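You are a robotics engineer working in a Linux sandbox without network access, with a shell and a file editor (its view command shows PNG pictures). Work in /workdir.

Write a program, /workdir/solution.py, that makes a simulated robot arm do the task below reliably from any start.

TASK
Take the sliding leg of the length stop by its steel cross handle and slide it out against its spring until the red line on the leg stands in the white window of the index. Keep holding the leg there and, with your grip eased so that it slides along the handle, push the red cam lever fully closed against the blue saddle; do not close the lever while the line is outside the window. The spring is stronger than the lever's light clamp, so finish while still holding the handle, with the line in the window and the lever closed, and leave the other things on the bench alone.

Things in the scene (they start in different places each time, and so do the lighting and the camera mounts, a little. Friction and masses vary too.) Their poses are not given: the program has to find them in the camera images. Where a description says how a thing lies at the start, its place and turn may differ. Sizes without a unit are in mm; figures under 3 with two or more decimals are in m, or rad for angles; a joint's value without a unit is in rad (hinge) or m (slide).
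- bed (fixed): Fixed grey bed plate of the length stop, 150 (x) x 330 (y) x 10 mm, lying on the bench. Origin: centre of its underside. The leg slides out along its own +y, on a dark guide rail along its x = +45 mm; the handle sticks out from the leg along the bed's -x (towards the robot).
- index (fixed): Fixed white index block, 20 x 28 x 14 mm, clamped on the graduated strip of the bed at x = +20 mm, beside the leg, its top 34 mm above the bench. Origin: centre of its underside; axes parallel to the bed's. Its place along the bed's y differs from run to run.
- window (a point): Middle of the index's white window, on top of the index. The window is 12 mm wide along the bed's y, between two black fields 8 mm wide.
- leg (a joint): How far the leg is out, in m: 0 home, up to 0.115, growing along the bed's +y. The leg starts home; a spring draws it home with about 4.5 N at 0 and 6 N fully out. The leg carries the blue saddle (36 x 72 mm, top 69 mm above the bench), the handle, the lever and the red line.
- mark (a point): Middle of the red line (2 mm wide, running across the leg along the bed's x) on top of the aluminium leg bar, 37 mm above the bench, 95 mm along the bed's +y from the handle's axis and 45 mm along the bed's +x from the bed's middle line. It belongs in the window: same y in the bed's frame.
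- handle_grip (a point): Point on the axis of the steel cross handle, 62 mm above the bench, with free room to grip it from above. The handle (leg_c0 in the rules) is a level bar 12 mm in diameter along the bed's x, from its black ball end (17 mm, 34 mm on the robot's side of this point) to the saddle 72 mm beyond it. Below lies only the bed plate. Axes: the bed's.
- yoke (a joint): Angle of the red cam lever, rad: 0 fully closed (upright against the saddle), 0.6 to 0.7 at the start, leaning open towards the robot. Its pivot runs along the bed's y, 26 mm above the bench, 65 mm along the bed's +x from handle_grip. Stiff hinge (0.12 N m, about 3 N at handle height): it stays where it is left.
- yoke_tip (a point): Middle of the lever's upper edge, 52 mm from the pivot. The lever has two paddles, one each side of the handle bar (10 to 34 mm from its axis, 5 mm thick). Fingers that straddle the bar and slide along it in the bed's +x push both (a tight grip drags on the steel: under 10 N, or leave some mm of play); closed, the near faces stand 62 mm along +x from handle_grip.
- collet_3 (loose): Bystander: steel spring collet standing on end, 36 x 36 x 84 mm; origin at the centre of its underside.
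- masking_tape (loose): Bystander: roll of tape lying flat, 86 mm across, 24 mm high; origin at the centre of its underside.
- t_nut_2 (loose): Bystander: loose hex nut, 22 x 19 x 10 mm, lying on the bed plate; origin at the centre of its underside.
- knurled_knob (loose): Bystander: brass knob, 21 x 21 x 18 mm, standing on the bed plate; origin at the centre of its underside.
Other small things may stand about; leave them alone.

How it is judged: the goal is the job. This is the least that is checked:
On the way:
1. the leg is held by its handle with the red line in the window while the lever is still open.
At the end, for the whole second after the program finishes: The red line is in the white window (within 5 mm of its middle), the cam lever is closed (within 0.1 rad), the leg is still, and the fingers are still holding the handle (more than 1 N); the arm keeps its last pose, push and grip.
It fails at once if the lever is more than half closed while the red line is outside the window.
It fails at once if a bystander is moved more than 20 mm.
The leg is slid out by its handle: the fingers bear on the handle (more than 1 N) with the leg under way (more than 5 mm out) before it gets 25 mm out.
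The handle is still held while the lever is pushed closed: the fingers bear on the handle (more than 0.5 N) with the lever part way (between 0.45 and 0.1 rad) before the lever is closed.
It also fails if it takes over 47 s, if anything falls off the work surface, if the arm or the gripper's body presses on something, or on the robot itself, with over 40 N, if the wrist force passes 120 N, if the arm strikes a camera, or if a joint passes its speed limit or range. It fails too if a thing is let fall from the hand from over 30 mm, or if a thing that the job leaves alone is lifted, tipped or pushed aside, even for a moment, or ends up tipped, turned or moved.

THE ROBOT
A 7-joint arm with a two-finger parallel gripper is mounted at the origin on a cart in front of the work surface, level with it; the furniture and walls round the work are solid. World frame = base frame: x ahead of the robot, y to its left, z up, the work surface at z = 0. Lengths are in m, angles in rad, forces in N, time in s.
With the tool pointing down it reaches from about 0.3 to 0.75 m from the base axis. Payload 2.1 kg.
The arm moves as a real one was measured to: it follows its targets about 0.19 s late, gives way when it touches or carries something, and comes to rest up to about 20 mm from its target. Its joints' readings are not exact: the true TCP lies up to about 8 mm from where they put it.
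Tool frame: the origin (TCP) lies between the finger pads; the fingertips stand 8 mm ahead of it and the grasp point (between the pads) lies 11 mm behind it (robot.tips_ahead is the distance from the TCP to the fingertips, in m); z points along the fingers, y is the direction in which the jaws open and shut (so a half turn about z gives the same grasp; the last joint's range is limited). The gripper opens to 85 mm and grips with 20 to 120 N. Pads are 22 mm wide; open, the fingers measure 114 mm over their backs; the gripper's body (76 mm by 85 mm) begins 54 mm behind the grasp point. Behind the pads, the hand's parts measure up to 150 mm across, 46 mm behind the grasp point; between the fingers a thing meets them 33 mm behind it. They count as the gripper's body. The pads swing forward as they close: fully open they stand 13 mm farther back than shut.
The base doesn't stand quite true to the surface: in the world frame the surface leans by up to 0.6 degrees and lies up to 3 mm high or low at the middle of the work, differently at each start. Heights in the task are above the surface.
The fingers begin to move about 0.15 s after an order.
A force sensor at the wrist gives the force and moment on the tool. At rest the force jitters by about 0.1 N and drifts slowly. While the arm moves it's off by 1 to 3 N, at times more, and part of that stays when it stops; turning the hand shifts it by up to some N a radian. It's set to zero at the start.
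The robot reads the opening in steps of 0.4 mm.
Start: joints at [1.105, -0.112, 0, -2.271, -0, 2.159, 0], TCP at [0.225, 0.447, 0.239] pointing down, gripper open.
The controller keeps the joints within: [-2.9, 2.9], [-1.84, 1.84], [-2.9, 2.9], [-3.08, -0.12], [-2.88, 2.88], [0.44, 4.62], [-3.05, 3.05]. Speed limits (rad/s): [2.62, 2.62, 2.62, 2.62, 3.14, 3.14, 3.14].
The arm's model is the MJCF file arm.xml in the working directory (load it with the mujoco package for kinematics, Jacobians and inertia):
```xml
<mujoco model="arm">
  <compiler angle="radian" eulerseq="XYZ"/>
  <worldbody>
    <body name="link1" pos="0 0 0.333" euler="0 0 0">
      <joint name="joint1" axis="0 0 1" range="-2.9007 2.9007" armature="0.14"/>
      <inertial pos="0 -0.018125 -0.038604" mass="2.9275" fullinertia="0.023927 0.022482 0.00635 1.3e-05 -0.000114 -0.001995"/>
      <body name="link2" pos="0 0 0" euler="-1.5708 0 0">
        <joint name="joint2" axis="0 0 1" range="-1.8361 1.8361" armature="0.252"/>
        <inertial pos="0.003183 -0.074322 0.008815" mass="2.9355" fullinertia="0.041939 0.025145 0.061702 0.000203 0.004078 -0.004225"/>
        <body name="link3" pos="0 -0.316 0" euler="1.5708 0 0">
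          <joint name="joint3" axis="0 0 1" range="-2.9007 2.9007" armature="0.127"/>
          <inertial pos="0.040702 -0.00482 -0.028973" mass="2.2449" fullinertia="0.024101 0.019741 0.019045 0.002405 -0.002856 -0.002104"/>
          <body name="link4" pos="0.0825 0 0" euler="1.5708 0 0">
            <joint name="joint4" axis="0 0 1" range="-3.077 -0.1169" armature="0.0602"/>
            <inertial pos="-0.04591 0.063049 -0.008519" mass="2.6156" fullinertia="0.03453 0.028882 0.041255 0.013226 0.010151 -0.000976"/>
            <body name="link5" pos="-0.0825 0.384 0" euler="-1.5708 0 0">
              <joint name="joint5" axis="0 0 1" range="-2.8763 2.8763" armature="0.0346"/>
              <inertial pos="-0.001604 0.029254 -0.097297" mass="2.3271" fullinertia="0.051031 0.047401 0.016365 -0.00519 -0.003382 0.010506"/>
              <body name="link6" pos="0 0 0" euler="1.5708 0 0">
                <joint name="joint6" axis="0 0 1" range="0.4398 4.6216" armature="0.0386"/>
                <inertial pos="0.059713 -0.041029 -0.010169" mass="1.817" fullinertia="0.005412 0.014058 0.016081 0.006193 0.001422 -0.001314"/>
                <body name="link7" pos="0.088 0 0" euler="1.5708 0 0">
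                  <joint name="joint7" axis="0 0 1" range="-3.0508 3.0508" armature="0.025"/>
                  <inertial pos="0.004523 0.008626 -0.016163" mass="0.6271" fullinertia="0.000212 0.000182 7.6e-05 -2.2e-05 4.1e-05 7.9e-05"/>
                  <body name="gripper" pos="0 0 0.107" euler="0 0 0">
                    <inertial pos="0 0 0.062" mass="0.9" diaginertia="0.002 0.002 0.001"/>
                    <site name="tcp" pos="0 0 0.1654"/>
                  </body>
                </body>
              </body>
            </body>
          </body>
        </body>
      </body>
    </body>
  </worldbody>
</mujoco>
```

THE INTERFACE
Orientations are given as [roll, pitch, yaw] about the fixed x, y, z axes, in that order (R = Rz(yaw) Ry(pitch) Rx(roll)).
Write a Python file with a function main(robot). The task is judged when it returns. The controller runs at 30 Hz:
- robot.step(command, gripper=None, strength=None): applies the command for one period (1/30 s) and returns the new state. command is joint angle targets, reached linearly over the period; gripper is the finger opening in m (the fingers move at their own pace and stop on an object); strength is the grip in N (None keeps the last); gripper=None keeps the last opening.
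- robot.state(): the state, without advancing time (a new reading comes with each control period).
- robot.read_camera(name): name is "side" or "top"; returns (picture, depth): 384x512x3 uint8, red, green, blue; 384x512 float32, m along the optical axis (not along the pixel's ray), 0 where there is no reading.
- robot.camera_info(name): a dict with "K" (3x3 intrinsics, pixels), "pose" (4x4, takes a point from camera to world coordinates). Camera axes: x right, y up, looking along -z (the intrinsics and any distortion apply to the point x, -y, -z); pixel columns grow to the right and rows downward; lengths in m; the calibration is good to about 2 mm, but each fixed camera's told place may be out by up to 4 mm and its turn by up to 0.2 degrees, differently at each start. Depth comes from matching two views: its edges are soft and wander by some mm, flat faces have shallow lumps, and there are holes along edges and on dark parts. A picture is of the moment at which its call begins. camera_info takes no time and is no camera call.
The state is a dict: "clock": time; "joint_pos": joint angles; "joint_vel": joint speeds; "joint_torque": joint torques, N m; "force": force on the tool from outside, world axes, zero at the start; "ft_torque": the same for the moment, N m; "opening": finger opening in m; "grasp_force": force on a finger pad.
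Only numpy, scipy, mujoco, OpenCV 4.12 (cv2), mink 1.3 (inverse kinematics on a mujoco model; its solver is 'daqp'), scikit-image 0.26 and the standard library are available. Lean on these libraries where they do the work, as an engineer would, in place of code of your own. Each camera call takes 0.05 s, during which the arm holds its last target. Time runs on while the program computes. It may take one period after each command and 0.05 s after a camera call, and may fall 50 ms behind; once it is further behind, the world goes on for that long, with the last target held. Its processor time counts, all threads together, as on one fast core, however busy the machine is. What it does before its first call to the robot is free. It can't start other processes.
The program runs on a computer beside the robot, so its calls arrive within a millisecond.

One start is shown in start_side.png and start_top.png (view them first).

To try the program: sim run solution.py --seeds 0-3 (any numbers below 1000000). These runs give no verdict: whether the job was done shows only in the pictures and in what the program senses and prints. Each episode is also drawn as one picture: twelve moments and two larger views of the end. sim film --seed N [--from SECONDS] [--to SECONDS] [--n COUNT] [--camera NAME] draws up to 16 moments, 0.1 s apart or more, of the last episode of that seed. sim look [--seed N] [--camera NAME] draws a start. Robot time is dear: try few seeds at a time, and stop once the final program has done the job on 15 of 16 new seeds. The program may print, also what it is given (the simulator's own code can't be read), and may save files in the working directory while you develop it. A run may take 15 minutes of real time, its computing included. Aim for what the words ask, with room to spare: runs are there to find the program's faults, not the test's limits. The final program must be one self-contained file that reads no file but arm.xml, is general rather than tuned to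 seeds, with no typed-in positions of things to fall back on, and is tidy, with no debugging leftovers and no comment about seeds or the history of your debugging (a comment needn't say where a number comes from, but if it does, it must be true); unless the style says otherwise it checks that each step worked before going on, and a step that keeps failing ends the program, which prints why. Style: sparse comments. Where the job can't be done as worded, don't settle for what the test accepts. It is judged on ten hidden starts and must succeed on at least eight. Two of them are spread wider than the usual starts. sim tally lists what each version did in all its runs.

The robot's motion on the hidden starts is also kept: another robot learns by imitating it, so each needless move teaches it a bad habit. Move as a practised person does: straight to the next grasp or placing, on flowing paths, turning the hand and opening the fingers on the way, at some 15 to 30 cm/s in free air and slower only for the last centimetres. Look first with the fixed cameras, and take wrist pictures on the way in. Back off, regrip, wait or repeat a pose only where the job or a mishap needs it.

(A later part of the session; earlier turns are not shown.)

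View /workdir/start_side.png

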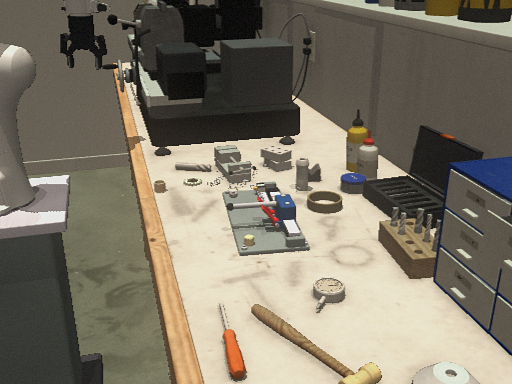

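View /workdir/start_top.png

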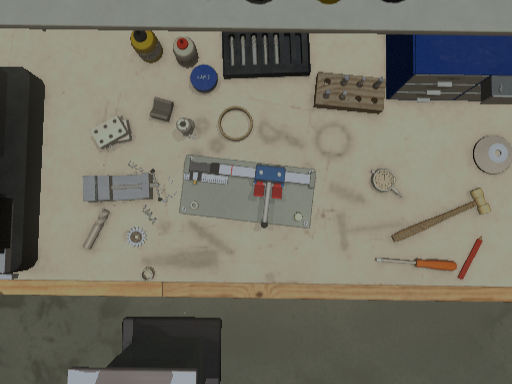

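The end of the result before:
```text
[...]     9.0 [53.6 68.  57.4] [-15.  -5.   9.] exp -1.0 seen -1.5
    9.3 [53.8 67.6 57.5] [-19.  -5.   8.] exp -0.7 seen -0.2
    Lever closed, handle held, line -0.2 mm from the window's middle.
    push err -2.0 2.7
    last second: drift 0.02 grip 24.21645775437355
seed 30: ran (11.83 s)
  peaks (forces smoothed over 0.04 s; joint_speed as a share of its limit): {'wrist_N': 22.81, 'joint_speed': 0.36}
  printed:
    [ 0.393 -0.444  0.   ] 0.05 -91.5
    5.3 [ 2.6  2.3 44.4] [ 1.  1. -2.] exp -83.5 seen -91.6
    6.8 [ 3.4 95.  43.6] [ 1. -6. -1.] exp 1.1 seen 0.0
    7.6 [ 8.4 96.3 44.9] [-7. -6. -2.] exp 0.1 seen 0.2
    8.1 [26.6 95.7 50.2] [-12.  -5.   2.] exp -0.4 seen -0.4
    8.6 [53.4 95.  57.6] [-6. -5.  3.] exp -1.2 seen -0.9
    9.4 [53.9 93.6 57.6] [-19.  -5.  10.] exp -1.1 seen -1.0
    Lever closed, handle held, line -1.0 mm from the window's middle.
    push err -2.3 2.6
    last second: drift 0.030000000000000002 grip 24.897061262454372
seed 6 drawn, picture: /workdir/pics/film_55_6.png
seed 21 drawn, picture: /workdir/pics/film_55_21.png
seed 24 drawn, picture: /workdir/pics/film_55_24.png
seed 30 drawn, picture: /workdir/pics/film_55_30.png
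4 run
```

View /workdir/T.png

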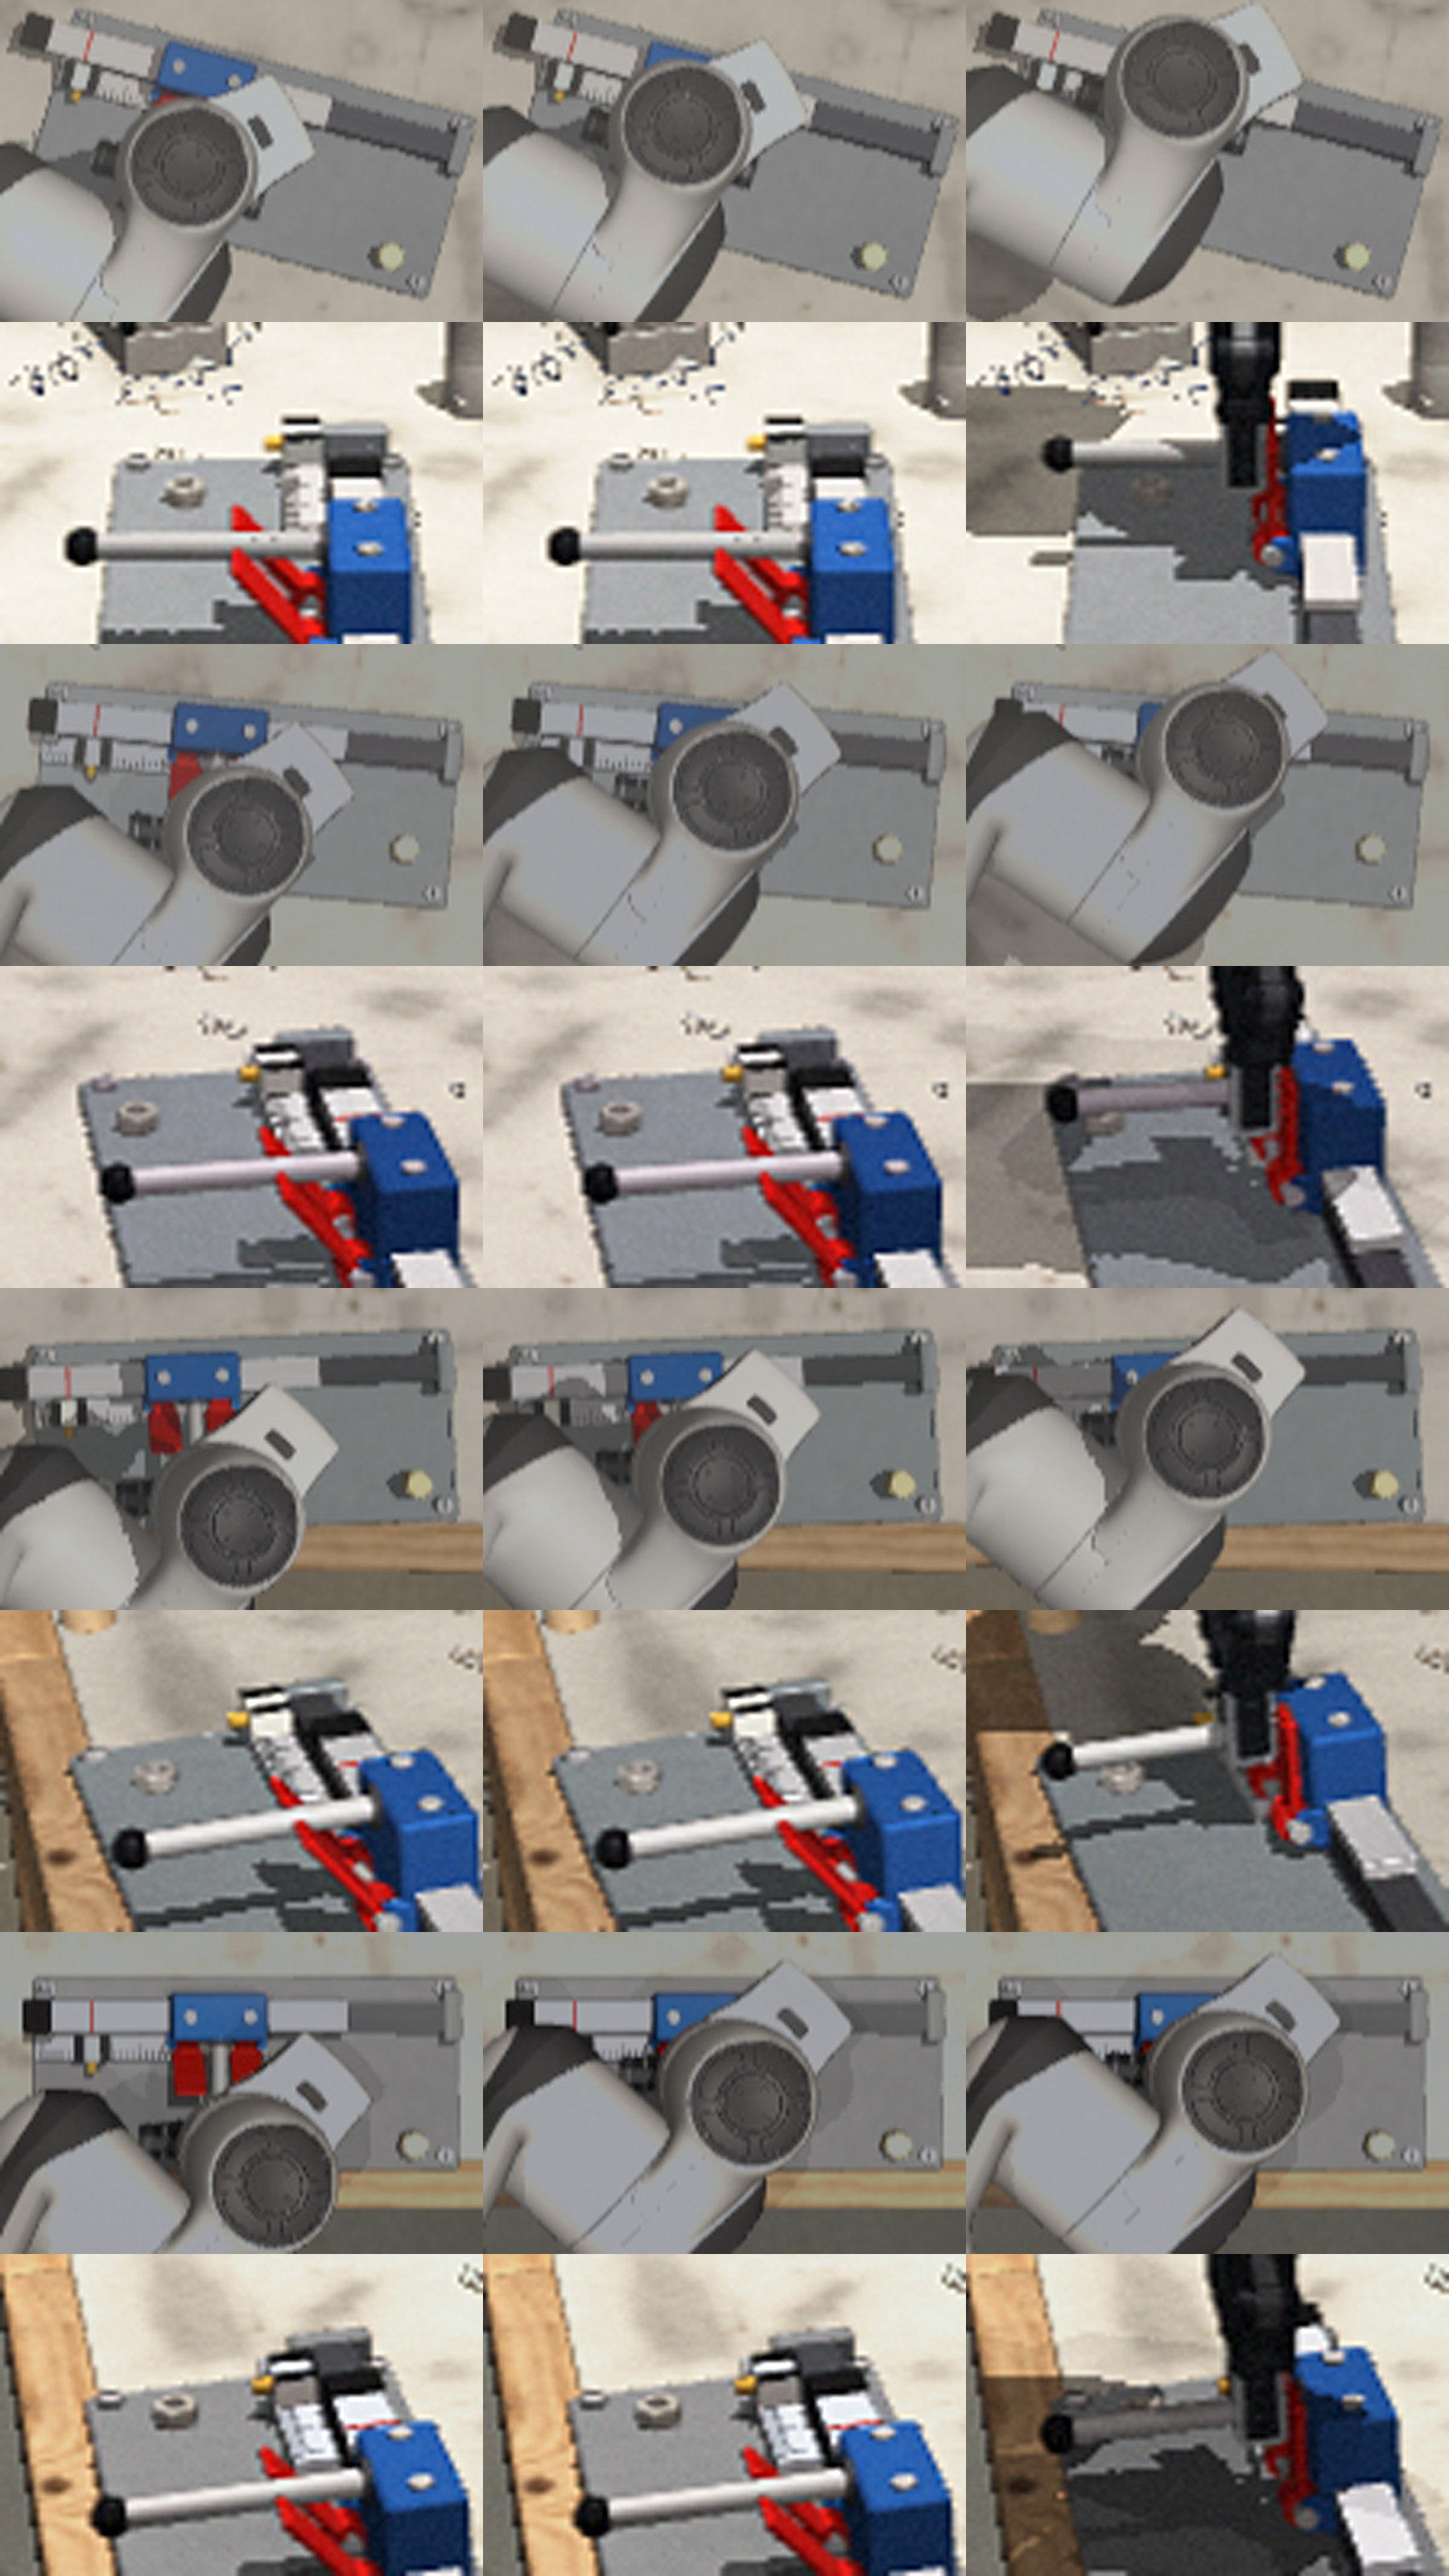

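```bash
cd /workdir; sed -n 1,40p solution.py; sed -n '/^class Job/,$p' solution.py; awk 'length>120' solution.py; sim run solution.py --seeds 1000-1007 | grep -v drawn
```

```text
"""Slide the length stop's leg out to the index, hold it there and close the cam lever."""
from collections import deque
from dataclasses import dataclass

import cv2
import mink
import mujoco
import numpy as np
from scipy.interpolate import BSpline
from scipy.ndimage import gaussian_filter1d, median_filter
from scipy.spatial.transform import Rotation

MM = 0.001
DT = 1 / 30
LAG = 0.19

# The stop's parts, in the bed's axes from handle_grip with the leg home; z is above the bench.
BAR_Z, BAR_DIAMETER = 62 * MM, 12 * MM
BALL = np.array([-34, 0, 62]) * MM
SADDLE = np.array([90, 0, 69]) * MM
MARK = np.array([90, 95, 37]) * MM
WINDOW_X, WINDOW_Z = 65 * MM, 34 * MM
STROKE = 115 * MM

# Mean difference between where the joints and the top camera put the same place, from trial grasps.
HAND_BIAS = np.array([2, -6, 0]) * MM

GRIP = np.array([2 * MM, 0, BAR_Z - 17 * MM])  # TCP at the grasp: deep, to leave room for RISE
RISE = 9 * MM
CLOSED_X = 51 * MM  # TCP with the pads' edges against the closed lever
READY_OPENING = 56 * MM
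PLAY = 2.5 * MM
GRIP_FORCE = 20
SPRING_FORCE = 5
DRAG_FORCE = 3
CLOSING_FORCE = 16
JAM_FORCE = 28


class Failure(Exception):
class Job:
    """The steps of the task. Places and forces are in the stop's frame."""

    def __init__(self, robot):
        self.arm = Arm(robot)
        self.gauge = Gauge(robot)
        self.frame = Frame(self.gauge.frame.origin + HAND_BIAS, self.gauge.frame.yaw)
        self.goal = GRIP.copy()
        self.no_load = np.zeros(3)
        self.offset = self.gauge.at_home

    def hand(self):
        return self.frame.local(self.arm.pose().translation())

    def force(self):
        return self.arm.state["force"] @ self.frame.axes - self.no_load

    def holding(self):
        return abs(self.arm.state["opening"] - BAR_DIAMETER) < 2 * MM and self.arm.state["grasp_force"] > 10

    def line_error(self):
        return self.hand()[1] + self.offset

    def look(self, reach):
        """Correct the offset between hand and line, if the line shows."""
        seen = self.gauge.by_line(self.line_error(), reach)
        if seen is not None:
            self.offset = seen - self.hand()[1]
        return seen is not None

    def follow(self, push=(0, 0, 0), opening=None):
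        self.arm.step(self.frame.world(self.goal), self.frame.yaw, opening, self.frame.axes @ push)

    def reach(self):
        """One sweep: along the bench's front, clear of the lathe and the arm's base, then down onto the handle."""
        self.arm.replan()
        start, yaw = self.arm.pose().translation(), self.arm.pose().rotation().compute_yaw_radians()
        grip = self.frame.world(self.goal)
        corners = [start, start - [0, 0.22, 0], [0.33, -0.02, start[2]], grip + [0, 0, 0.16], grip + [0, 0, 0.1], grip]
        path = BSpline([0, 0, 0, 0, 1 / 3, 2 / 3, 1, 1, 1, 1], corners, 3)(np.linspace(0, 1, 400))
        length = np.append(0, np.cumsum(np.linalg.norm(np.diff(path, axis=0), axis=1)))
        left = length[-1] - length
        speed = np.minimum.reduce([np.sqrt(1.2 * length) + 0.01, np.sqrt(0.4 * left) + 0.005, 0.04 + 1.8 * left])
        speed = np.minimum(speed, 0.28)
        times = np.append(0, np.cumsum(2 * np.diff(length) / (speed[1:] + speed[:-1])))
        for t in self.arm.ticks(times[-1] + LAG / 2):
            done = np.interp(t, times, length) / length[-1]
            position = np.array([np.interp(t, times, axis) for axis in path.T])
            turn = smooth(done / 0.85) * (self.frame.yaw - yaw)
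            self.arm.step(position, yaw + turn, READY_OPENING if done > 0.5 else None)
            if np.linalg.norm(self.force()) > 14:
                raise Failure("the hand met something on the way to the handle")
            if self.hand()[2] > BAR_Z + 35 * MM:
                self.no_load += 0.15 * self.force()

    def squeeze(self):
        held = 0
        for _ in self.arm.ticks(1.2):
            self.arm.hold(0.0)
            held = held + 1 if self.holding() else 0
            if held == 4:
                return
        raise Failure("the handle is not between the fingers")

    def grasp(self, attempt):
        if attempt:
            for t in self.arm.ticks(1.2):
                self.goal[2] = GRIP[2] - 8 * MM * smooth((t - 0.5) / 0.4)
                self.follow(opening=READY_OPENING)
        self.squeeze()
        # Closing draws the hand and the leg towards each other, so both are measured anew.
        self.goal = self.hand()
        self.offset = self.gauge.at_home + 8 * MM - self.goal[1]
        if not self.look(15 * MM):
            self.offset = retry(lambda _: self.gauge.by_saddle(), 3) - self.goal[1]
        self.arm.replan()

    def pull(self, attempt):
        # Easing the grip will let the leg back by half the play.
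        aim = PLAY / 2
        start, distance = self.goal[1], aim - self.offset - self.goal[1]
        duration = 0.3 + abs(distance) / 0.1
        for t in self.arm.ticks(duration + 1.5):
            self.goal[1] = start + distance * smooth(t / duration)
            self.follow([0, SPRING_FORCE * (1 if attempt else smooth(t / 0.2)), 0])
            if t > duration + LAG and abs(self.line_error() - aim) < 2 * MM:
                break
        if not self.holding():
            raise Failure("the handle slipped from the fingers")
        self.look(15 * MM)
        if abs(self.line_error() - aim) > 3 * MM:
            raise Failure("cannot bring the red line into the window")

    def ease(self):
        for _ in self.arm.ticks(0.8):
            self.follow([0, SPRING_FORCE, 0], BAR_DIAMETER + PLAY)
            if self.arm.state["opening"] > BAR_DIAMETER + PLAY / 2:
                self.offset -= PLAY / 2
                return
        raise Failure("the grip does not ease")

    def close_lever(self):
        """Slide along the bar, pushing harder when held back, until the lever stands against the saddle."""
        z, push, last, looked = self.goal[2], 0.0, 0.0, 0.0
        recent = deque(maxlen=5)
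        for t in self.arm.ticks(10):
            x, resistance = self.hand()[0], -self.force()[0]
            recent.append(x)
            at_saddle = abs(x - CLOSED_X) < 15 * MM
            if at_saddle and (resistance > JAM_FORCE or resistance > CLOSING_FORCE and np.ptp(recent) < 0.7 * MM):
                return
            if resistance > JAM_FORCE or x > CLOSED_X + 15 * MM:
                raise Failure("the lever jams, or the fingers have missed it")

            period, last = t - last, t
            speed = np.interp(self.goal[0], [CLOSED_X - 12 * MM, CLOSED_X + 2 * MM], [0.04, 0.015])
            if abs(self.line_error()) < 3.5 * MM:
                self.goal[0] += period * speed * smooth(t / 0.25)
            self.goal[1] += np.clip(-self.offset - self.goal[1], -0.2 * MM, 0.2 * MM)
            # The hand rises with the lever's edge, which would otherwise bind on the pads.
            self.goal[2] = z + RISE * smooth((self.goal[0] - 12 * MM) / (32 * MM))
            push += 0.4 * (0.55 * resistance - push)
            self.follow([push + DRAG_FORCE * smooth(t / 0.15), SPRING_FORCE, 0])
            if t > looked + 0.5:
                self.look(6 * MM)
                looked = t
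        raise Failure("the lever does not come up against the saddle")

    def finish(self):
        self.squeeze()
        self.offset += PLAY / 2
        self.look(10 * MM)
        if abs(self.line_error()) > 5 * MM:
            raise Failure("the red line has left the window")
        print(f"Lever closed, handle held, line {self.line_error() / MM:+.1f} mm from the window's middle.")


def main(robot):
    try:
        job = Job(robot)
        job.reach()
        retry(job.grasp, 2)
        retry(job.pull, 4)
        job.ease()
        job.close_lever()
        job.finish()
    except Failure as failure:
        print(f"Stopped: {failure}.")
            best, most = Frame(np.append(middle - SADDLE[0] * across, 0), np.arctan2(across[1], across[0])), len(paddles)
seed 1000: ran (9.9 s)
  peaks (forces smoothed over 0.04 s; joint_speed as a share of its limit): {'wrist_N': 24.03, 'joint_speed': 0.36}
  printed:
    Lever closed, handle held, line +0.9 mm from the window's middle.
seed 1001: ran (10.0 s)
  peaks (forces smoothed over 0.04 s; joint_speed as a share of its limit): {'wrist_N': 21.88, 'joint_speed': 0.35}
  printed:
    Lever closed, handle held, line -0.1 mm from the window's middle.
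seed 1002: ran (10.33 s)
  peaks (forces smoothed over 0.04 s; joint_speed as a share of its limit): {'wrist_N': 20.89, 'joint_speed': 0.36}
  printed:
    Lever closed, handle held, line -0.1 mm from the window's middle.
seed 1003: ran (10.33 s)
  peaks (forces smoothed over 0.04 s; joint_speed as a share of its limit): {'wrist_N': 22.92, 'joint_speed': 0.36}
  printed:
    Lever closed, handle held, line -0.1 mm from the window's middle.
seed 1004: ran (10.5 s)
  peaks (forces smoothed over 0.04 s; joint_speed as a share of its limit): {'wrist_N': 22.2, 'joint_speed': 0.35}
  printed:
    Lever closed, handle held, line +0.1 mm from the window's middle.
seed 1005: ran (10.32 s)
  peaks (forces smoothed over 0.04 s; joint_speed as a share of its limit): {'wrist_N': 22.95, 'joint_speed': 0.36}
  printed:
    Lever closed, handle held, line +0.3 mm from the window's middle.
seed 1006: ran (10.43 s)
  peaks (forces smoothed over 0.04 s; joint_speed as a share of its limit): {'wrist_N': 22.09, 'joint_speed': 0.35}
  printed:
    Lever closed, handle held, line +0.8 mm from the window's middle.
seed 1007: ran (10.3 s)
  peaks (forces smoothed over 0.04 s; joint_speed as a share of its limit): {'wrist_N': 22.38, 'joint_speed': 0.35}
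  printed:
    Lever closed, handle held, line +1.0 mm from the window's middle.
8 run
```

```bash
cd /workdir; sim run solution.py --seeds 1008-1015 | grep -v drawn; python - <<'E'
import glob,cv2,numpy as np
L=[]
for s in range(1000,1016):
    im=cv2.imread(glob.glob(f'pics/film_*_{s}.png')[0])[675:]
    a=im[150:330,190:430];b=im[170:305,780:960]
    t=np.hstack([cv2.resize(a,(400,300),interpolation=cv2.INTER_CUBIC),cv2.resize(b,(400,300),interpolation=cv2.INTER_CUBIC)]);cv2.putText(t,str(s),(5,18),0,.6,(0,255,255),2);L.append(t)
for n,o in(('A',0),('B',8)): cv2.imwrite(n+'.png',np.vstack([np.hstack(L[o+i:o+i+2]) for i in range(0,8,2)]))
E
sim tally
```

View /workdir/A.png

View /workdir/B.png

```text
seed 1008: ran (10.4 s)
  peaks (forces smoothed over 0.04 s; joint_speed as a share of its limit): {'wrist_N': 22.18, 'joint_speed': 0.36}
  printed:
    Lever closed, handle held, line -0.1 mm from the window's middle.
seed 1009: ran (10.23 s)
  peaks (forces smoothed over 0.04 s; joint_speed as a share of its limit): {'wrist_N': 21.4, 'joint_speed': 0.36}
  printed:
    Lever closed, handle held, line +0.0 mm from the window's middle.
seed 1010: ran (10.58 s)
  peaks (forces smoothed over 0.04 s; joint_speed as a share of its limit): {'wrist_N': 21.99, 'joint_speed': 0.35}
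  printed:
    Lever closed, handle held, line -0.6 mm from the window's middle.
seed 1011: ran (9.93 s)
  peaks (forces smoothed over 0.04 s; joint_speed as a share of its limit): {'wrist_N': 23.75, 'joint_speed': 0.36}
  printed:
    Lever closed, handle held, line +1.2 mm from the window's middle.
seed 1012: ran (9.9 s)
  peaks (forces smoothed over 0.04 s; joint_speed as a share of its limit): {'wrist_N': 26.03, 'joint_speed': 0.35}
  printed:
    Lever closed, handle held, line -0.2 mm from the window's middle.
seed 1013: ran (10.2 s)
  peaks (forces smoothed over 0.04 s; joint_speed as a share of its limit): {'wrist_N': 22.91, 'joint_speed': 0.35}
  printed:
    Lever closed, handle held, line -0.2 mm from the window's middle.
seed 1014: ran (10.13 s)
  peaks (forces smoothed over 0.04 s; joint_speed as a share of its limit): {'wrist_N': 22.25, 'joint_speed': 0.35}
  printed:
    Lever closed, handle held, line -1.1 mm from the window's middle.
seed 1015: ran (10.32 s)
  peaks (forces smoothed over 0.04 s; joint_speed as a share of its limit): {'wrist_N': 21.33, 'joint_speed': 0.35}
  printed:
    Lever closed, handle held, line +0.9 mm from the window's middle.
8 run
version 1, grab.py: 6 runs, on seeds 0-5; peak wrist force 0 N, highest fall 0 mm, largest shift of a thing to be left alone 0 mm
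version 2, dev.py: 2 runs, on seeds 0-1; peak wrist force 25 N, highest fall 0 mm, largest shift of a thing to be left alone 0 mm
version 3, dev.py: 3 runs, on seeds 0-2; peak wrist force 25 N, highest fall 0 mm, largest shift of a thing to be left alone 0 mm
version 4, dev.py: 3 runs, on seeds 1,3,5; peak wrist force 22 N, highest fall 0 mm, largest shift of a thing to be left alone 0 mm
version 5, dev.py: 3 runs, on seeds 1,4,6; peak wrist force 24 N, highest fall 0 mm, largest shift of a thing to be left alone 0 mm
version 6, grab.py: 30 runs, on seeds 6-35; peak wrist force 0 N, highest fall 0 mm, largest shift of a thing to be left alone 0 mm
version 7, dev.py: 4 runs, on seeds 6,14,25,35; peak wrist force 24 N, highest fall 0 mm, largest shift of a thing to be left alone 0 mm
version 8, dev.py: 4 runs, on seeds 6,21,24,30; peak wrist force 24 N, highest fall 0 mm, largest shift of a thing to be left alone 0 mm
version 9, solution.py as it stands: 16 runs, on seeds 1000-1015; peak wrist force 26 N, highest fall 0 mm, largest shift of a thing to be left alone 0 mm
```

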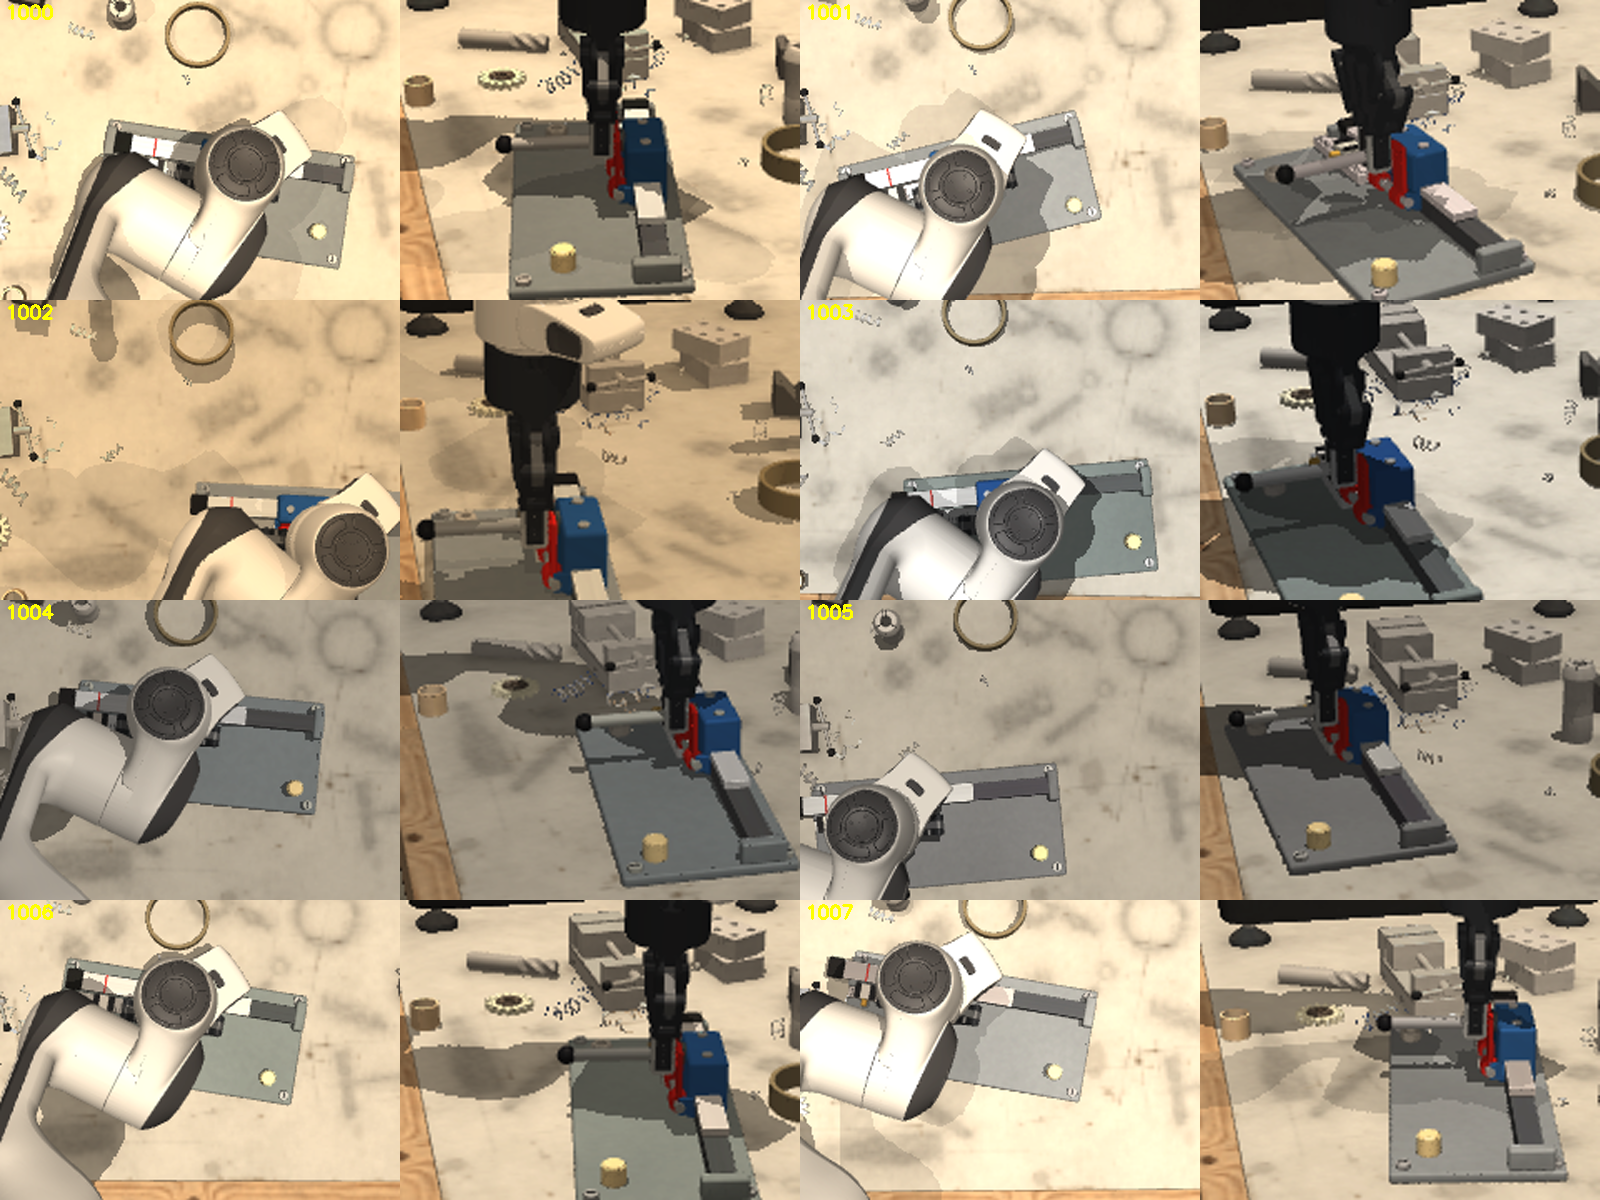

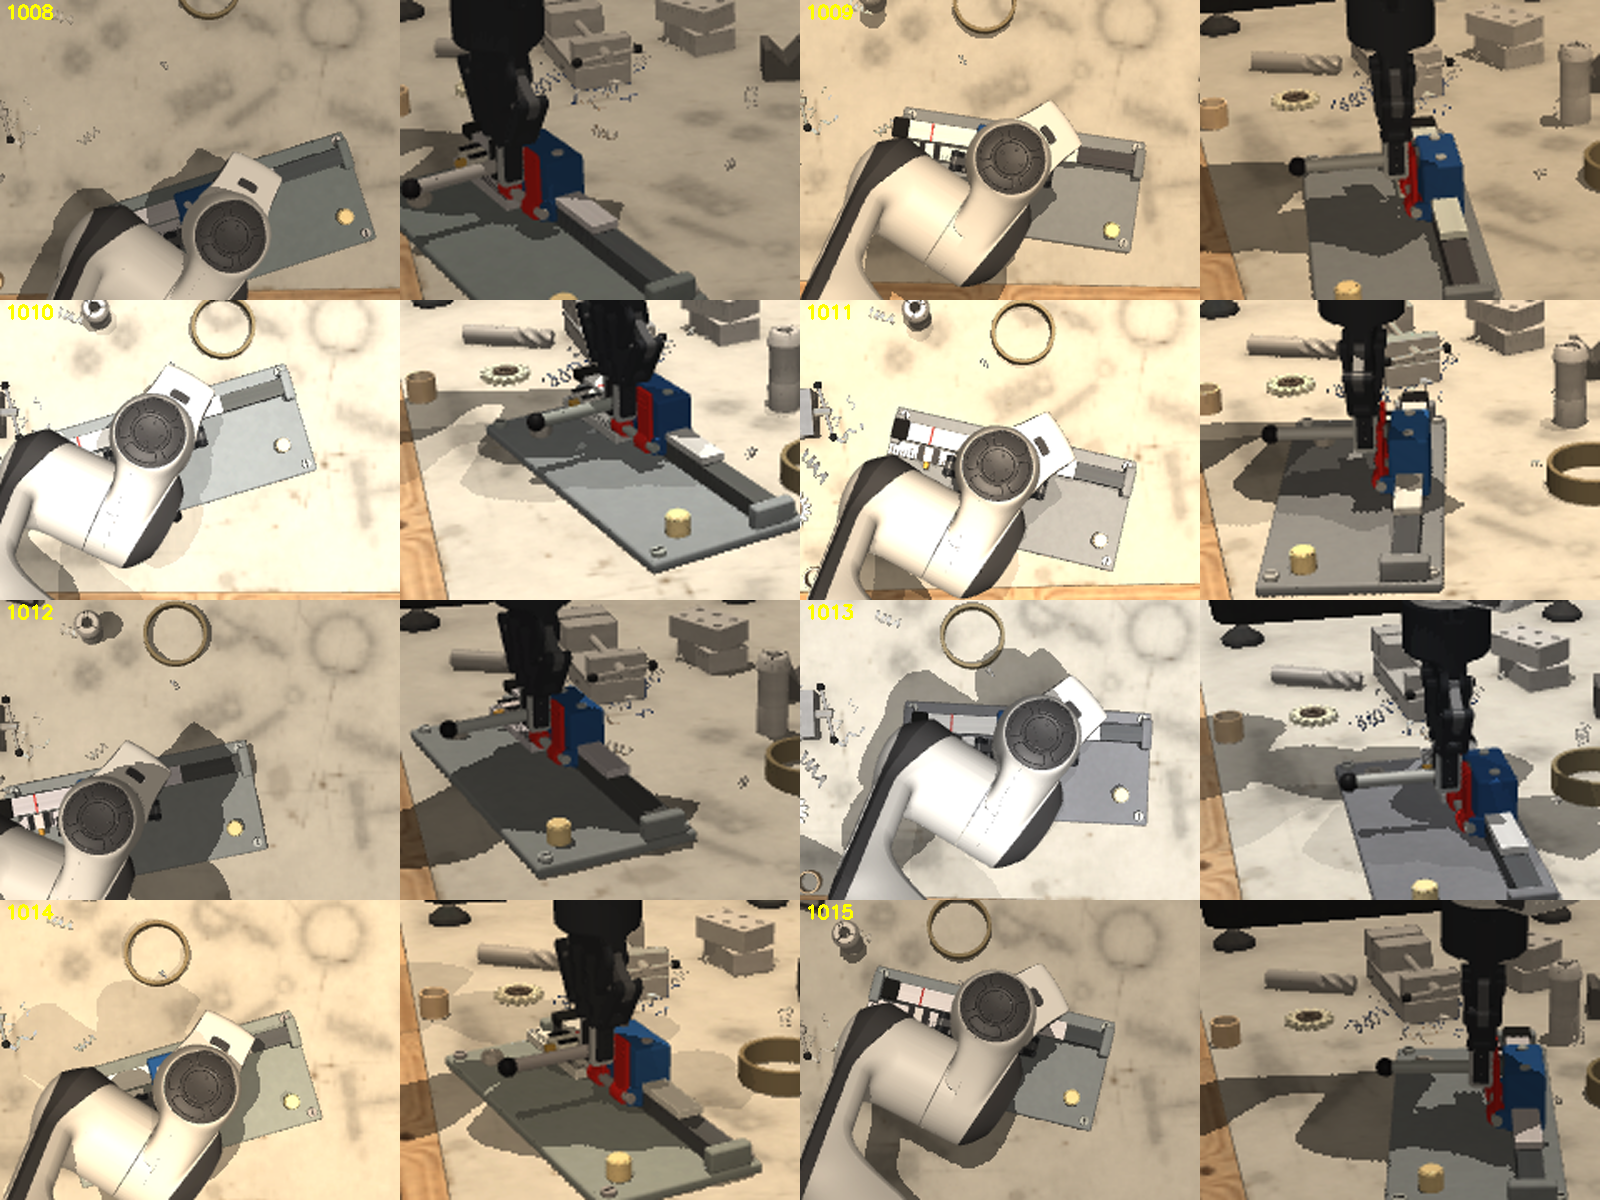

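```bash
cd /workdir; rm -rf d __pycache__ [A-Z].png blind.py chk.py dev.py gl.py grab.py id.py m.py motion.py pa.py percep.py pl.py t.py v.py v2.py wrap.py; ls
```

```text
arm.xml
pics
solution.py
start_side.png
start_top.png
```

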